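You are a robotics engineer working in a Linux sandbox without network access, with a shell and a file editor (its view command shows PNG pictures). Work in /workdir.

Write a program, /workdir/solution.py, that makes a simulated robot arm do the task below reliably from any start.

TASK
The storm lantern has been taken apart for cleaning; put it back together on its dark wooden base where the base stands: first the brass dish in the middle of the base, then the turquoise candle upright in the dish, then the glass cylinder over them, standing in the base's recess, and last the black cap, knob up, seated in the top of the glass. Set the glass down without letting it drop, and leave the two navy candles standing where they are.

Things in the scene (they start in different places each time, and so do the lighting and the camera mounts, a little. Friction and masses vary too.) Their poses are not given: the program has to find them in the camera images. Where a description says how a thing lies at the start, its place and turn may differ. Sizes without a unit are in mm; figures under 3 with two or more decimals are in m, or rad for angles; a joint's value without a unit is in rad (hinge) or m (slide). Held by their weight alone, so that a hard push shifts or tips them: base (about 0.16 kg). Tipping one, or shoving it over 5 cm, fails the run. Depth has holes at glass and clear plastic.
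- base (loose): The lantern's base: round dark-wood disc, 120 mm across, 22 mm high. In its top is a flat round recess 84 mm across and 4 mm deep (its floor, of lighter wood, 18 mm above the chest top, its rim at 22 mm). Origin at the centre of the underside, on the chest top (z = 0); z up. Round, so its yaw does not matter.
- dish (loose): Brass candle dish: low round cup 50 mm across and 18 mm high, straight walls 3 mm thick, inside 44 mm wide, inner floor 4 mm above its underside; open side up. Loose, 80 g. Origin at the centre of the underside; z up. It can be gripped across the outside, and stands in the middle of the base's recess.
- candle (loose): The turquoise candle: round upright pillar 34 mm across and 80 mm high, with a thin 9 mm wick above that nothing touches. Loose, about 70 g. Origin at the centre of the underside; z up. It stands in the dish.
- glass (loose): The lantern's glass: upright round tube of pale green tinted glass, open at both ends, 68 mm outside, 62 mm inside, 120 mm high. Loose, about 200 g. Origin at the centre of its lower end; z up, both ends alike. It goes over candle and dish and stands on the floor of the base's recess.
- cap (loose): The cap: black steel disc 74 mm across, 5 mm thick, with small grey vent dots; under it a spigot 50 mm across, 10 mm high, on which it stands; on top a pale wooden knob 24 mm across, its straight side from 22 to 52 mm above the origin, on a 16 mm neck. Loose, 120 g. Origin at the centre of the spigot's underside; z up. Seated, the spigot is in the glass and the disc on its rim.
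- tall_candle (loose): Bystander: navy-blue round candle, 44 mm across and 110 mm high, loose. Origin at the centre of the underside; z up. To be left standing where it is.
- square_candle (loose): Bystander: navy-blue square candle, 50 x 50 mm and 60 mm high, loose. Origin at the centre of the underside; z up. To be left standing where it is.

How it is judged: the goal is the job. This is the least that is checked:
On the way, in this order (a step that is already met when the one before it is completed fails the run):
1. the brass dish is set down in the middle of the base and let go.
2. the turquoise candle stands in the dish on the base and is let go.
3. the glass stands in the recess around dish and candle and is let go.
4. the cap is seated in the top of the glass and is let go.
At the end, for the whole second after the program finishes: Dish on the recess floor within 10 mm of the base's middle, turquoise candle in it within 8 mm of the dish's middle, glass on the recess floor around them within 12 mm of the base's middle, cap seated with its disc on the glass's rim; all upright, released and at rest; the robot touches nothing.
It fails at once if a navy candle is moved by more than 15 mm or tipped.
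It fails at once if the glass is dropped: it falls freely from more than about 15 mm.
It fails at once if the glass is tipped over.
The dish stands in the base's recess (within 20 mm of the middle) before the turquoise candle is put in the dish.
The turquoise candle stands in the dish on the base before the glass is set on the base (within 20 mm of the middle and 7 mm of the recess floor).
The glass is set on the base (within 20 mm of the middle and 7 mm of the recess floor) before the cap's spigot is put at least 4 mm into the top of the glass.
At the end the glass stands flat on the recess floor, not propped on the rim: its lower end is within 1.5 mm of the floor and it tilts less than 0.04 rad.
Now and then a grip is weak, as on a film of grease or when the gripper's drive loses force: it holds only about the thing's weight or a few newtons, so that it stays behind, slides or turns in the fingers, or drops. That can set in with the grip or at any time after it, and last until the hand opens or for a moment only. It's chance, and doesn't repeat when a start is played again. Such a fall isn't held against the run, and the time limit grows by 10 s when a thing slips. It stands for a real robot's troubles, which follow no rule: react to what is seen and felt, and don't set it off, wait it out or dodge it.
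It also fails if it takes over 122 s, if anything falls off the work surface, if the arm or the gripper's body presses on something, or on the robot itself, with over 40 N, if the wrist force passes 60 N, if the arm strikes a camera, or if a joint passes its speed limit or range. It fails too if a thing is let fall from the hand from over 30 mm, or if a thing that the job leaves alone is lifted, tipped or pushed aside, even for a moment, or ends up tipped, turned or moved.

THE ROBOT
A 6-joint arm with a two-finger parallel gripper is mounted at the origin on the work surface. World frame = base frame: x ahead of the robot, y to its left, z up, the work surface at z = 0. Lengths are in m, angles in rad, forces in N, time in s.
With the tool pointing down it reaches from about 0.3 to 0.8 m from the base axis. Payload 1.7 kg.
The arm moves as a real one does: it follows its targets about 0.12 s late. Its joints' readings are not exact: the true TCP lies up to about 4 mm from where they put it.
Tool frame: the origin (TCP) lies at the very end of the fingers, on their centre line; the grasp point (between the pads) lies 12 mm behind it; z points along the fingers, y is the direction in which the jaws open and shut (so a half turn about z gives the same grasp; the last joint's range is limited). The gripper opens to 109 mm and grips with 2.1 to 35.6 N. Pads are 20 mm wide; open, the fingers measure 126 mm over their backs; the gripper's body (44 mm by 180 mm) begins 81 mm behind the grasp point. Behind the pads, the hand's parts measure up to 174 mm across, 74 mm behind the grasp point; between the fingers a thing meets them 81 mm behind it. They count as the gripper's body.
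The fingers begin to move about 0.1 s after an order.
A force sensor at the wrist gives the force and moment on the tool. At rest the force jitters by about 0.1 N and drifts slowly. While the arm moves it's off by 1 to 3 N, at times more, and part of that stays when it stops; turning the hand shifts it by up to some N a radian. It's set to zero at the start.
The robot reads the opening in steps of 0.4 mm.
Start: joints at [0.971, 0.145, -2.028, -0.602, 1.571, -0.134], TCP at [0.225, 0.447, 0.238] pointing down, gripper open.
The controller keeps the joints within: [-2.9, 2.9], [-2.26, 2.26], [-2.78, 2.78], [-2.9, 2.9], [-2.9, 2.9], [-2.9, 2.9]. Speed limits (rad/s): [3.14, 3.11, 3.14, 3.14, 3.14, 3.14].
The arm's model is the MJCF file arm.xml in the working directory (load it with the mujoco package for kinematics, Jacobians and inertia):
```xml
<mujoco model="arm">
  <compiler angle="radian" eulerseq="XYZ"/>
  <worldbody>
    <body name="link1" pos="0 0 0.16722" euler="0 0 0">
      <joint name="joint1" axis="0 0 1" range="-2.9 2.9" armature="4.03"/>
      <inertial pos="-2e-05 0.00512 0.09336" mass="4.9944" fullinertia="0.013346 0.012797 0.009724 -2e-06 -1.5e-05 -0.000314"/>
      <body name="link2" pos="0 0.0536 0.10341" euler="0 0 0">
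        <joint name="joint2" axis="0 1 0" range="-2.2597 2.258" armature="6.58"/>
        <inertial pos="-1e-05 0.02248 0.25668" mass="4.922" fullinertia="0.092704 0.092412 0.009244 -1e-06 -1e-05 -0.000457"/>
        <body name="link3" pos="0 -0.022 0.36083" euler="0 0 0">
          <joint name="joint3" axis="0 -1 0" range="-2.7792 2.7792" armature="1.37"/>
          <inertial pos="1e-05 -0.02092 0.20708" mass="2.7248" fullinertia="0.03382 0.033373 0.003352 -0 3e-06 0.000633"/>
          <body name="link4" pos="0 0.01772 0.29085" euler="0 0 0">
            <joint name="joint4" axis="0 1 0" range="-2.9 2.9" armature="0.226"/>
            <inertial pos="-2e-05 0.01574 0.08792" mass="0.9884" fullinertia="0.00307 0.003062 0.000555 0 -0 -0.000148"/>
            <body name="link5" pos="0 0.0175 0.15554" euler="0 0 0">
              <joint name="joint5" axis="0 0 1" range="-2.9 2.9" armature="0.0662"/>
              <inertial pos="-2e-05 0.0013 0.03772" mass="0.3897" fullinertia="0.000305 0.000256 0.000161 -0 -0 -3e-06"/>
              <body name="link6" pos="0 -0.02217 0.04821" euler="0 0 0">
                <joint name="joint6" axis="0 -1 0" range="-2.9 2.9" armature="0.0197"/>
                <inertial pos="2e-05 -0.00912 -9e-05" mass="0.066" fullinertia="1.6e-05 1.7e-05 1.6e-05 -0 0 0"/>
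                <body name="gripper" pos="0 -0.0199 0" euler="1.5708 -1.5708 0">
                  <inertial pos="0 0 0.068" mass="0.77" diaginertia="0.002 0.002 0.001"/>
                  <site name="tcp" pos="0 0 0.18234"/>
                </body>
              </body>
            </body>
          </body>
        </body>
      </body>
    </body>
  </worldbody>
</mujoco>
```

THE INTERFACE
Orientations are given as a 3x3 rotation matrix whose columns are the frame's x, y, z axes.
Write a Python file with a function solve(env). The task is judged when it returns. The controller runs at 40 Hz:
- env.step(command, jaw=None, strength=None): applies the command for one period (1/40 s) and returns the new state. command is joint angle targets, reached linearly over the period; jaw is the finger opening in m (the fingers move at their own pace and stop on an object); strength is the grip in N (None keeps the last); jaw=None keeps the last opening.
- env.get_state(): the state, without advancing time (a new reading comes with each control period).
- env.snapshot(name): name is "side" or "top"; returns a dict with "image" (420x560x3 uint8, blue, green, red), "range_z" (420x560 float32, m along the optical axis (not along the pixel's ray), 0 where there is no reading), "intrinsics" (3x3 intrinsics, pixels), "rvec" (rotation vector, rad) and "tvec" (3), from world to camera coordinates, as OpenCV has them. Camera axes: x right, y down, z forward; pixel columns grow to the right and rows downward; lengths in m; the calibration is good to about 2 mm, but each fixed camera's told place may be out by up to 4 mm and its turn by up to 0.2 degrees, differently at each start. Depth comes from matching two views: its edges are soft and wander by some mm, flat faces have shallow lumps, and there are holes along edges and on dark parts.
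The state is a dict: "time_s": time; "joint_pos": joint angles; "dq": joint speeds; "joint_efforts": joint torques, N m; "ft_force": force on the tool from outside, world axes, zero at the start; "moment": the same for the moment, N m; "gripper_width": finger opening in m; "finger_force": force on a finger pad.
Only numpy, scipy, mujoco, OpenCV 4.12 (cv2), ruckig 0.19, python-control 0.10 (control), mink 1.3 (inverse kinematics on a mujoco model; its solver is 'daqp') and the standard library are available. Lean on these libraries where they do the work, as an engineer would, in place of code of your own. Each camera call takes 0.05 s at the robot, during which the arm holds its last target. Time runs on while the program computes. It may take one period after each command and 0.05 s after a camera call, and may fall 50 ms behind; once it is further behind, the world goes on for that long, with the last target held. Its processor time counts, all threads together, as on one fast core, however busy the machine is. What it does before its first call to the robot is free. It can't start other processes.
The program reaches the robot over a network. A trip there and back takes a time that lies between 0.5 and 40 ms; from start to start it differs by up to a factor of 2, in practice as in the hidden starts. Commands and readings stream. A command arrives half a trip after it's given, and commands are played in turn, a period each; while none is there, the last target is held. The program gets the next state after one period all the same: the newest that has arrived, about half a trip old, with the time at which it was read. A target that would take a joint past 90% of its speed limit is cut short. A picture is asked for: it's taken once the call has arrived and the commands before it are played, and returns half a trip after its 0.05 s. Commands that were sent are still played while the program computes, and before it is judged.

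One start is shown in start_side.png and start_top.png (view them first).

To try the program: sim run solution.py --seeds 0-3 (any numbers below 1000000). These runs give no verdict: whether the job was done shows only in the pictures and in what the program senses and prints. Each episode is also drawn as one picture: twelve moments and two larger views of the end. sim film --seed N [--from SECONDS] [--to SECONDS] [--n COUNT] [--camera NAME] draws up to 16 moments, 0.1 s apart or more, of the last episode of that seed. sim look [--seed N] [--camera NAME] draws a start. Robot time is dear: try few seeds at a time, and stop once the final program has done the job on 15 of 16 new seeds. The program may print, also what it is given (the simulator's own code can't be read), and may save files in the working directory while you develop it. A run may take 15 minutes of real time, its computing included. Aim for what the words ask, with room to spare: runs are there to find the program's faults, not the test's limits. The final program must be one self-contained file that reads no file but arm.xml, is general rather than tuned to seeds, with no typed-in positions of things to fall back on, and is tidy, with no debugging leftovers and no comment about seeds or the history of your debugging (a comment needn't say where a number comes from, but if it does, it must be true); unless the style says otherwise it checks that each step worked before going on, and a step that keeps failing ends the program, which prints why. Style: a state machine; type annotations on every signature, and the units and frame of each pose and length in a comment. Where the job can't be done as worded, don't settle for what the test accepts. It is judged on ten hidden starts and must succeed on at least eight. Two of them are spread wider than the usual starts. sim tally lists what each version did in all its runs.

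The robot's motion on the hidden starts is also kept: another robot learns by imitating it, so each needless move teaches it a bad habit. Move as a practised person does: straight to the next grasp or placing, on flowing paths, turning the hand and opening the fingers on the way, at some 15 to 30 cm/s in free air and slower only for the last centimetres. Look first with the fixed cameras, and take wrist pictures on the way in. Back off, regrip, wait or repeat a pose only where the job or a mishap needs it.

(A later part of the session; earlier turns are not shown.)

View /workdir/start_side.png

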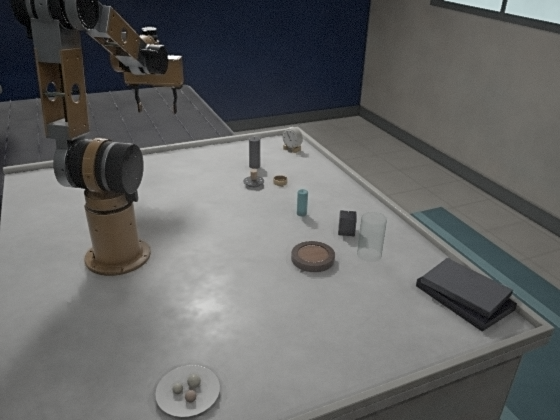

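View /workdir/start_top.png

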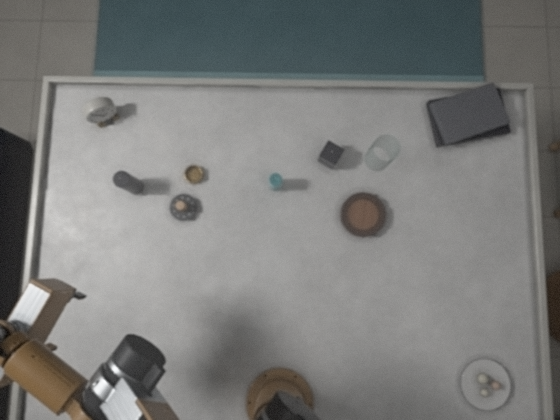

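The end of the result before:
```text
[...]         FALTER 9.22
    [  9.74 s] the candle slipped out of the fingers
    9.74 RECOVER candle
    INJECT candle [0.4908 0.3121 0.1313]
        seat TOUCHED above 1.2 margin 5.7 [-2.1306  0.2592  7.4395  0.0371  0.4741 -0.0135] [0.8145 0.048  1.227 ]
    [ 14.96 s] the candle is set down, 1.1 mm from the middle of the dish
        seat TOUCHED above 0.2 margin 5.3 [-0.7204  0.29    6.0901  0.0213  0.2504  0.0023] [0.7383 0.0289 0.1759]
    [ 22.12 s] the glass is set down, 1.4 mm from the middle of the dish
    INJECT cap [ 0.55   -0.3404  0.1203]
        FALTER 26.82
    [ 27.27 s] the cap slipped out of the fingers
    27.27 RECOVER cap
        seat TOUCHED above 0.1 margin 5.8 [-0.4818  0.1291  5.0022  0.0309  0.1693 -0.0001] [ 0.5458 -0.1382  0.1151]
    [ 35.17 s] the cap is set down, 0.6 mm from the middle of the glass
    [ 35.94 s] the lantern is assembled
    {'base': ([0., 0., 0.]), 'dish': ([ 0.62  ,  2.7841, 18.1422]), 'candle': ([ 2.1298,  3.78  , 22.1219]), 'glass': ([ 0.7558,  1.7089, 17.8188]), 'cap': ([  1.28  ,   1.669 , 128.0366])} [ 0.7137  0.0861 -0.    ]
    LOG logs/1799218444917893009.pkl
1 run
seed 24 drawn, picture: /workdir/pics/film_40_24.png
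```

```bash
cd /workdir; sim run solution.py --seeds 1000-1007 > f1.txt 2>&1; sed -E 's/\(forces.*limit\)//' f1.txt | grep -v printed
```

```text
seed 1000: ran (28.62 s, 0.12 s of it while the program computed)
  peaks : {'wrist_N': 10.57, 'joint_speed': 0.27}
    [  6.63 s] the dish is set down, 0.6 mm from the middle of the base
    [ 12.67 s] the candle is set down, 1.4 mm from the middle of the dish
    [ 21.18 s] the glass is set down, 0.5 mm from the middle of the dish
    [ 26.54 s] the cap is set down, 0.7 mm from the middle of the glass
    [ 27.32 s] the lantern is assembled
seed 1001: ran (32.63 s, 0.13 s of it while the program computed)
  peaks : {'wrist_N': 10.67, 'joint_speed': 0.28}
    [  8.15 s] the dish is set down, 0.5 mm from the middle of the base
    [ 14.81 s] the candle is set down, 1.1 mm from the middle of the dish
    [ 25.12 s] the glass is set down, 0.9 mm from the middle of the dish
    [ 30.56 s] the cap is set down, 1.0 mm from the middle of the glass
    [ 31.33 s] the lantern is assembled
seed 1002: ran (27.98 s, 0.12 s of it while the program computed)
  peaks : {'wrist_N': 6.22, 'joint_speed': 0.37}
    [  6.21 s] the dish is set down, 0.4 mm from the middle of the base
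    [ 13.32 s] the candle is set down, 0.7 mm from the middle of the dish
    [ 20.68 s] the glass is set down, 0.2 mm from the middle of the dish
    [ 25.91 s] the cap is set down, 0.5 mm from the middle of the glass
    [ 26.68 s] the lantern is assembled
seed 1003: ran (35.13 s, 0.12 s of it while the program computed)
  peaks : {'wrist_N': 6.89, 'joint_speed': 0.4}
    [  5.38 s] the dish slipped out of the fingers
    [ 12.21 s] the dish is set down, 0.9 mm from the middle of the base
    [ 17.24 s] the candle is set down, 1.1 mm from the middle of the dish
    [ 26.95 s] the glass is set down, 0.8 mm from the middle of the dish
    [ 33.06 s] the cap is set down, 0.8 mm from the middle of the glass
    [ 33.83 s] the lantern is assembled
seed 1004: ran (29.96 s, 0.08 s of it while the program computed)
  peaks : {'wrist_N': 7.9, 'joint_speed': 0.34}
    [  6.67 s] the dish is set down, 0.3 mm from the middle of the base
    [ 12.83 s] the candle is set down, 1.3 mm from the middle of the dish
    [ 22.64 s] the glass is set down, 0.7 mm from the middle of the dish
    [ 27.88 s] the cap is set down, 0.9 mm from the middle of the glass
    [ 28.66 s] the lantern is assembled
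seed 1005: ran (26.12 s, 0.16 s of it while the program computed)
  peaks : {'wrist_N': 9.78, 'joint_speed': 0.38}
    [  7.02 s] the dish is set down, 0.0 mm from the middle of the base
    [ 13.18 s] the candle is set down, 0.9 mm from the middle of the dish
    [ 18.89 s] the glass is set down, 1.7 mm from the middle of the dish
    [ 24.05 s] the cap is set down, 0.5 mm from the middle of the glass
    [ 24.82 s] the lantern is assembled
seed 1006: ran (29.38 s, 0.1 s of it while the program computed)
  peaks : {'wrist_N': 13.07, 'joint_speed': 0.35}
    [  8.34 s] the dish is set down, 0.0 mm from the middle of the base
    [ 15.56 s] the candle is set down, 1.1 mm from the middle of the dish
    [ 21.87 s] the glass is set down, 1.6 mm from the middle of the dish
    [ 27.31 s] the cap is set down, 1.0 mm from the middle of the glass
    [ 28.08 s] the lantern is assembled
seed 1007: ran (29.34 s, 0.1 s of it while the program computed)
  peaks : {'wrist_N': 8.0, 'joint_speed': 0.29}
    [  6.36 s] the dish is set down, 0.9 mm from the middle of the base
    [ 13.99 s] the candle is set down, 1.0 mm from the middle of the dish
    [ 22.13 s] the glass is set down, 0.8 mm from the middle of the dish
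    [ 27.27 s] the cap is set down, 1.1 mm from the middle of the glass
    [ 28.04 s] the lantern is assembled
seed 1000 drawn, picture: /workdir/pics/film_48_1000.png
seed 1001 drawn, picture: /workdir/pics/film_48_1001.png
seed 1002 drawn, picture: /workdir/pics/film_48_1002.png
seed 1003 drawn, picture: /workdir/pics/film_48_1003.png
seed 1004 drawn, picture: /workdir/pics/film_48_1004.png
seed 1005 drawn, picture: /workdir/pics/film_48_1005.png
seed 1006 drawn, picture: /workdir/pics/film_48_1006.png
seed 1007 drawn, picture: /workdir/pics/film_48_1007.png
8 run
```

```bash
cd /workdir; cat > ends.py <<'E'
import sys,glob,cv2,numpy as np
T=[]
for s in range(int(sys.argv[1]),int(sys.argv[2])+1):
    im=cv2.imread(glob.glob(f'pics/film_*_{s}.png')[-1]);top=im[675+70:675+330,40:560];side=im[675+100:675+360,600+190:600+480]
    t=np.hstack([top,side]);cv2.putText(t,str(s),(5,20),0,.7,(0,0,255),2);T.append(t)
cv2.imwrite('b.png',cv2.resize(np.vstack([np.hstack(T[i:i+2]) for i in range(0,len(T),2)]),None,fx=1.2,fy=1.2,interpolation=cv2.INTER_CUBIC))
E
python ends.py 1000 1007
```

View /workdir/b.png

View /workdir/pics/film_48_1003.png

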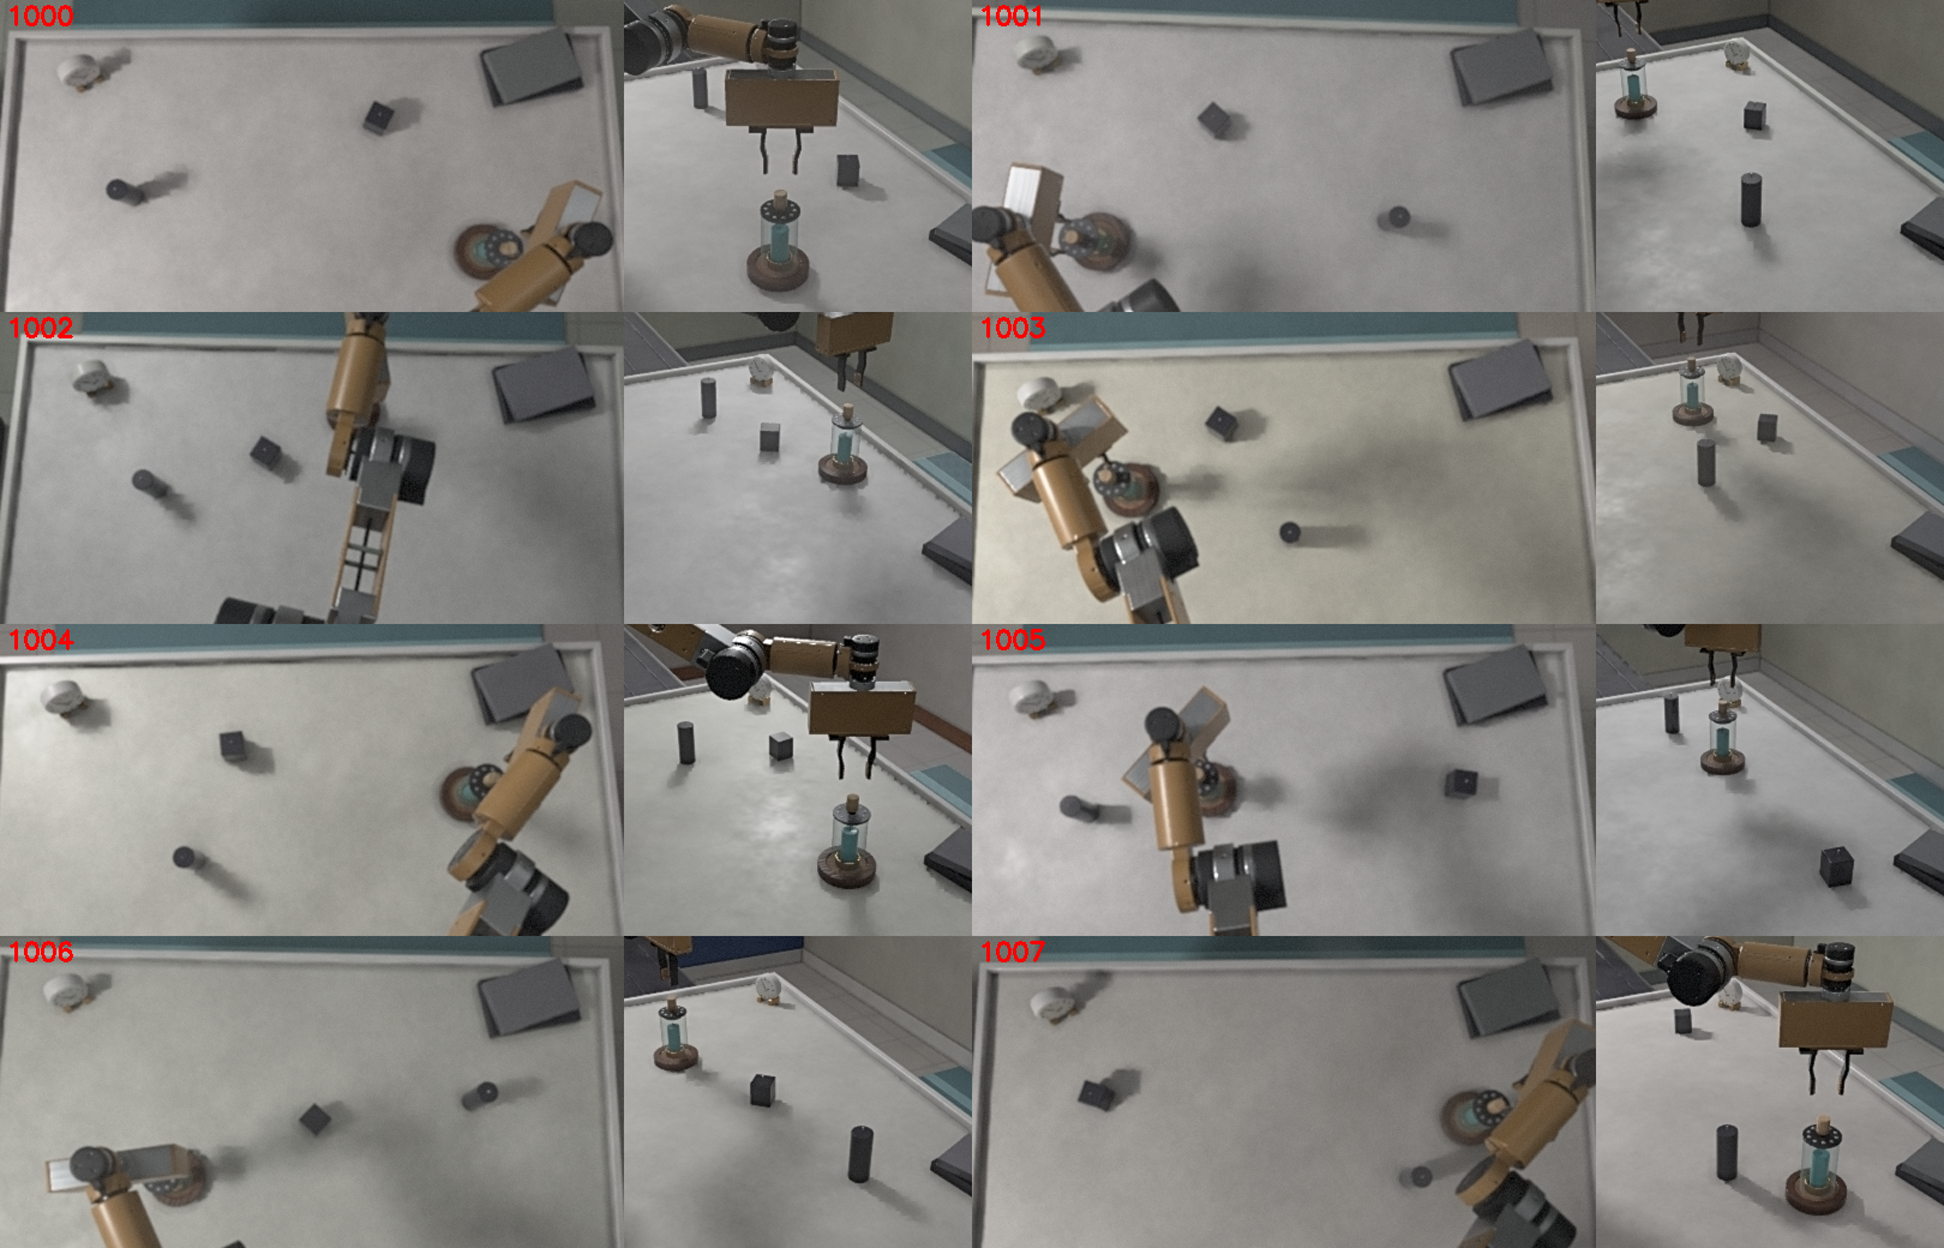

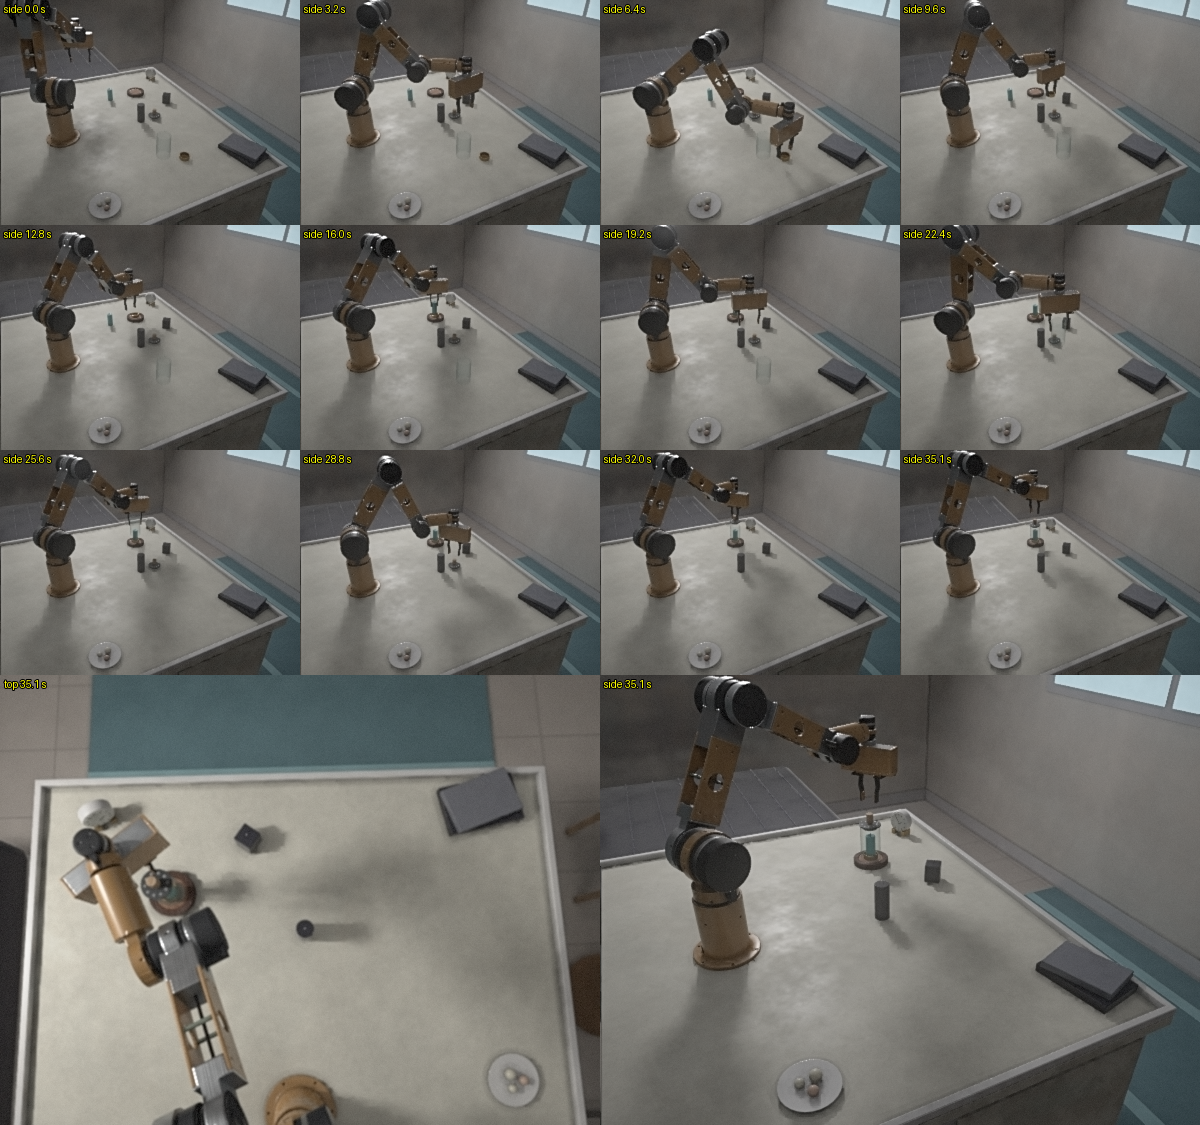

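```bash
cd /workdir; sim run solution.py --seeds 1008-1015 > f2.txt 2>&1; sed -E 's/\(forces.*limit\)//' f2.txt | grep -vE "printed|drawn"; python ends.py 1008 1015
```

View /workdir/b.png

```text
seed 1008: ran (26.36 s, 0.14 s of it while the program computed)
  peaks : {'wrist_N': 6.39, 'joint_speed': 0.38}
    [  5.60 s] the dish is set down, 0.8 mm from the middle of the base
    [ 12.98 s] the candle is set down, 0.7 mm from the middle of the dish
    [ 18.45 s] the glass is set down, 0.4 mm from the middle of the dish
    [ 24.28 s] the cap is set down, 0.7 mm from the middle of the glass
    [ 25.06 s] the lantern is assembled
seed 1009: ran (28.59 s, 0.09 s of it while the program computed)
  peaks : {'wrist_N': 7.14, 'joint_speed': 0.59}
    [  4.42 s] the dish slipped out of the fingers
    [  8.56 s] the dish is set down, 0.8 mm from the middle of the base
    [ 14.69 s] the candle is set down, 0.6 mm from the middle of the dish
    [ 21.16 s] the glass is set down, 0.4 mm from the middle of the dish
    [ 26.52 s] the cap is set down, 0.7 mm from the middle of the glass
    [ 27.29 s] the lantern is assembled
seed 1010: ran (28.22 s, 0.07 s of it while the program computed)
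  peaks : {'wrist_N': 7.3, 'joint_speed': 0.34}
    [  5.79 s] the dish is set down, 0.6 mm from the middle of the base
    [ 11.30 s] the candle is set down, 1.1 mm from the middle of the dish
    [ 19.91 s] the glass is set down, 1.4 mm from the middle of the dish
    [ 26.15 s] the cap is set down, 0.5 mm from the middle of the glass
    [ 26.93 s] the lantern is assembled
seed 1011: ran (29.66 s, 0.13 s of it while the program computed)
  peaks : {'wrist_N': 8.81, 'joint_speed': 0.31}
    [  6.97 s] the dish is set down, 0.8 mm from the middle of the base
    [ 11.66 s] the candle is set down, 0.7 mm from the middle of the dish
    [ 15.36 s] the glass slipped out of the fingers
    [ 22.12 s] the glass is set down, 1.2 mm from the middle of the dish
    [ 27.58 s] the cap is set down, 0.6 mm from the middle of the glass
    [ 28.36 s] the lantern is assembled
seed 1012: ran (23.87 s, 0.13 s of it while the program computed)
  peaks : {'wrist_N': 16.31, 'joint_speed': 0.37}
    [  5.90 s] the dish is set down, 0.1 mm from the middle of the base
    [ 10.83 s] the candle is set down, 1.5 mm from the middle of the dish
    [ 16.50 s] the glass is set down, 1.4 mm from the middle of the dish
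    [ 21.79 s] the cap is set down, 1.1 mm from the middle of the glass
    [ 22.57 s] the lantern is assembled
seed 1013: ran (28.47 s, 0.08 s of it while the program computed)
  peaks : {'wrist_N': 6.44, 'joint_speed': 0.38}
    [  6.15 s] the dish is set down, 0.6 mm from the middle of the base
    [ 12.29 s] the candle is set down, 0.7 mm from the middle of the dish
    [ 21.07 s] the glass is set down, 0.7 mm from the middle of the dish
    [ 26.39 s] the cap is set down, 0.8 mm from the middle of the glass
    [ 27.17 s] the lantern is assembled
seed 1014: ran (27.55 s, 0.1 s of it while the program computed)
  peaks : {'wrist_N': 7.83, 'joint_speed': 0.29}
    [  6.27 s] the dish is set down, 0.4 mm from the middle of the base
    [ 11.32 s] the candle is set down, 0.6 mm from the middle of the dish
    [ 20.08 s] the glass is set down, 0.8 mm from the middle of the dish
    [ 25.48 s] the cap is set down, 0.8 mm from the middle of the glass
    [ 26.25 s] the lantern is assembled
seed 1015: ran (30.5 s, 0.07 s of it while the program computed)
  peaks : {'wrist_N': 7.55, 'joint_speed': 0.34}
    [  7.04 s] the dish is set down, 0.6 mm from the middle of the base
    [ 12.63 s] the candle is set down, 0.6 mm from the middle of the dish
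    [ 20.89 s] the glass is set down, 0.9 mm from the middle of the dish
    [ 23.77 s] the cap slipped out of the fingers
    [ 28.42 s] the cap is set down, 0.9 mm from the middle of the glass
    [ 29.20 s] the lantern is assembled
8 run
```

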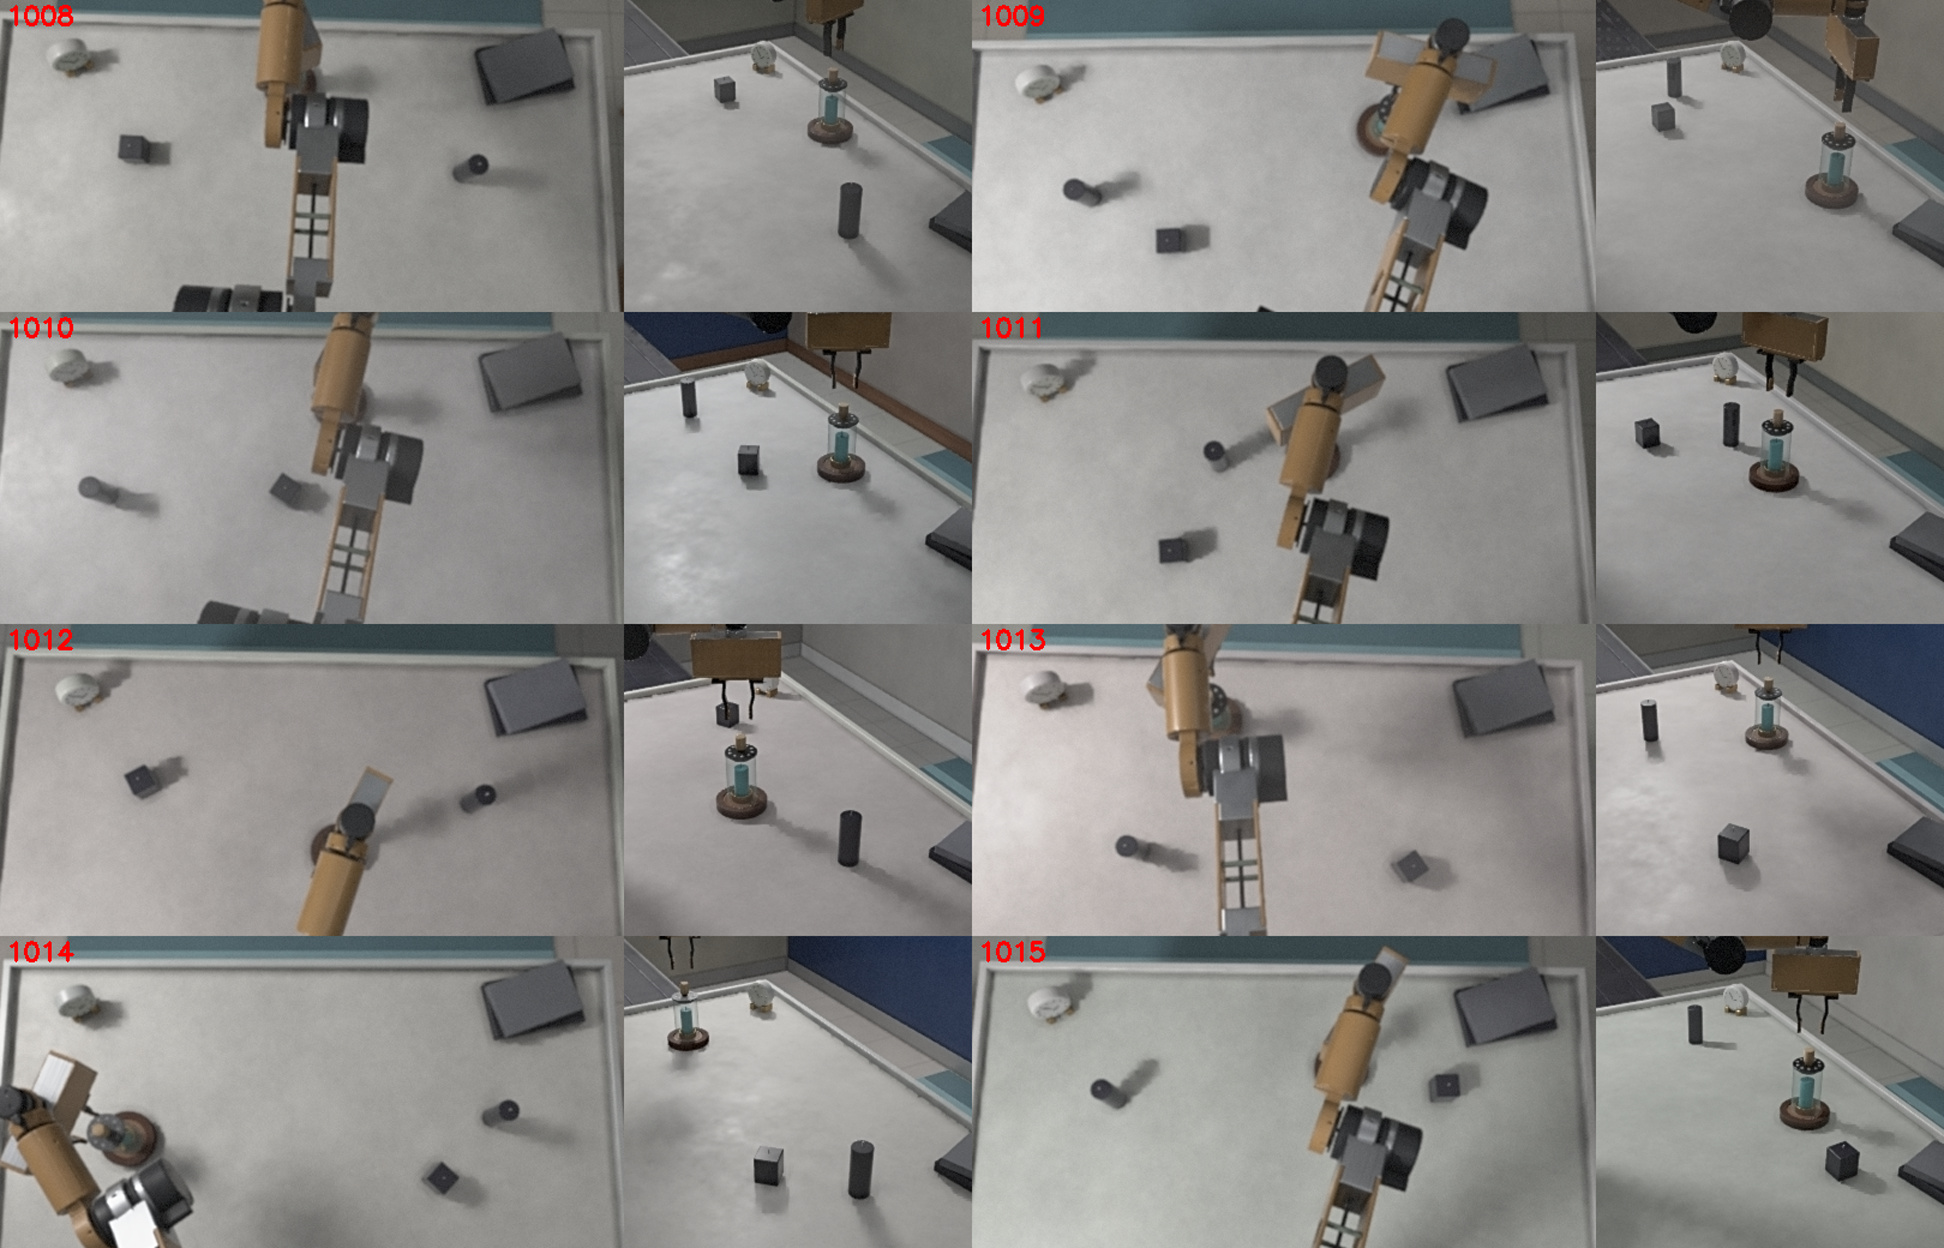

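```bash
cd /workdir; sim film --seed 1011 --from 14.3 --to 17.3 --n 16; cp $(ls -t pics/part_*_1011.png | head -1) a.png; sim tally solution.py; grep -nE "DEV|seed|print\(" solution.py; mkdir -p dev; mv *.txt *.sh inj_* dev.py dev_tail.py probe* v*.py ex*.py ev.py ed.py tim.py per.py cap.py fake.py plot.py ends.py src.py all_*.png b.png data logs dev/; ls
```

View /workdir/a.png

```text
picture: /workdir/pics/part_2_1011.png
versions 1-2: 13 runs
version 3, dev.py: 4 runs, on seeds 2-5; peak wrist force 11 N, highest fall 6 mm, largest shift of a thing to be left alone 0 mm
version 4, dev.py: 8 runs, on seeds 6-13; peak wrist force 10 N, highest fall 0 mm, largest shift of a thing to be left alone 0 mm
version 5, inj_2-4.py: 3 runs, on seeds 2-4; peak wrist force 10 N, highest fall 125 mm, largest shift of a thing to be left alone 0 mm
version 6, inj_8-9.py: 2 runs, on seeds 8-9; peak wrist force 12 N, highest fall 72 mm, largest shift of a thing to be left alone 0 mm
version 7, inj_3-4.py: 2 runs, on seeds 3-4; peak wrist force 14 N, highest fall 110 mm, largest shift of a thing to be left alone 0 mm
version 8, inj_8.py: 1 runs, on seeds 8; peak wrist force 20 N, highest fall 82 mm, largest shift of a thing to be left alone 0 mm
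version 9, inj_8.py: 1 runs, on seeds 8; peak wrist force 23 N, highest fall 102 mm, largest shift of a thing to be left alone 1 mm
version 10, inj_20-21.py: 2 runs, on seeds 20-21; peak wrist force 17 N, highest fall 0 mm, largest shift of a thing to be left alone 0 mm
version 11, inj_22-23.py: 2 runs, on seeds 22-23; peak wrist force 25 N, highest fall 75 mm, largest shift of a thing to be left alone 0 mm
version 12, inj_22.py: 1 runs, on seeds 22; peak wrist force 16 N, highest fall 10 mm, largest shift of a thing to be left alone 0 mm
version 13, inj_24.py: 1 runs, on seeds 24; peak wrist force 7 N, highest fall 70 mm, largest shift of a thing to be left alone 0 mm
version 14, solution.py as it stands: 16 runs, on seeds 1000-1015; peak wrist force 16 N, highest fall 0 mm, largest shift of a thing to be left alone 0 mm
867:        print(f"[{self.arm.state['time_s']:6.2f} s] {text}")
a.png
arm.xml
dev
pics
solution.py
start_side.png
start_top.png
```

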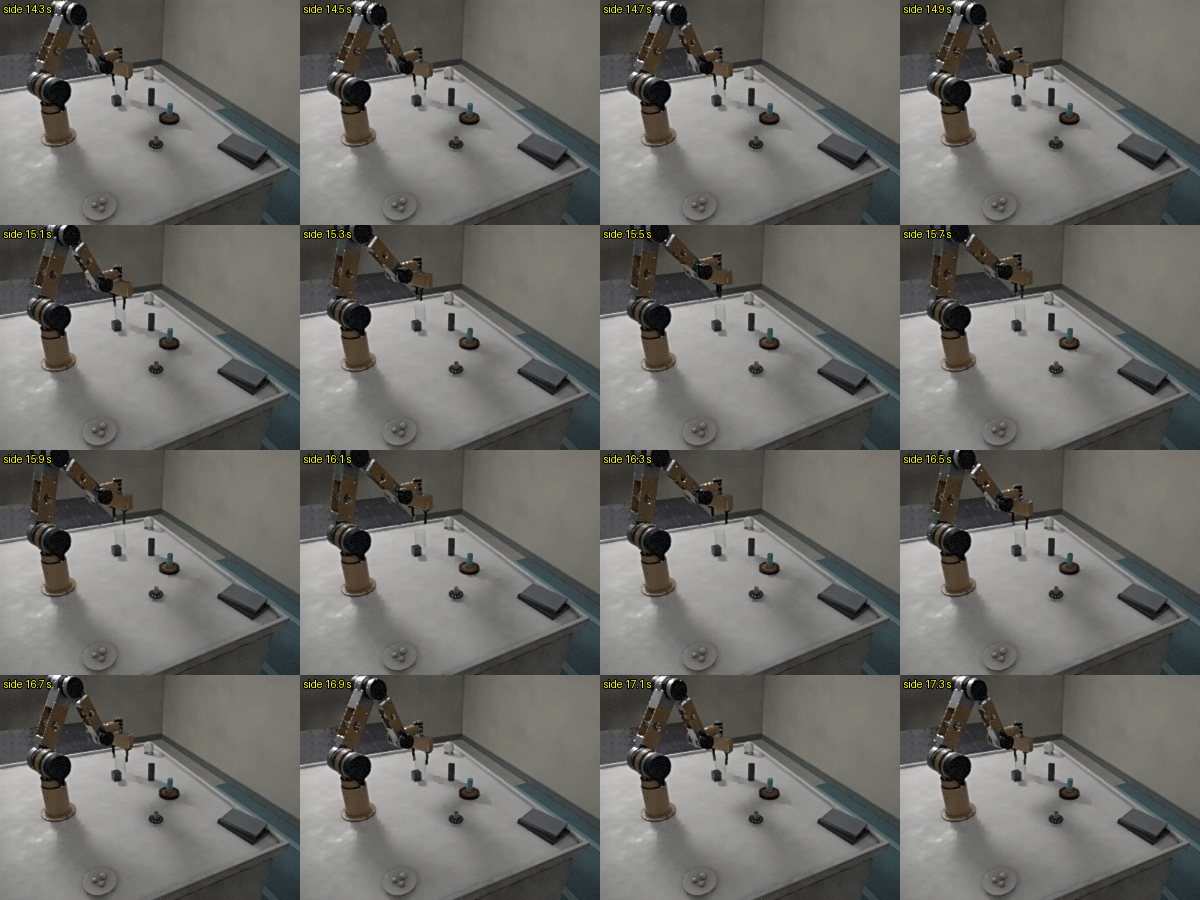

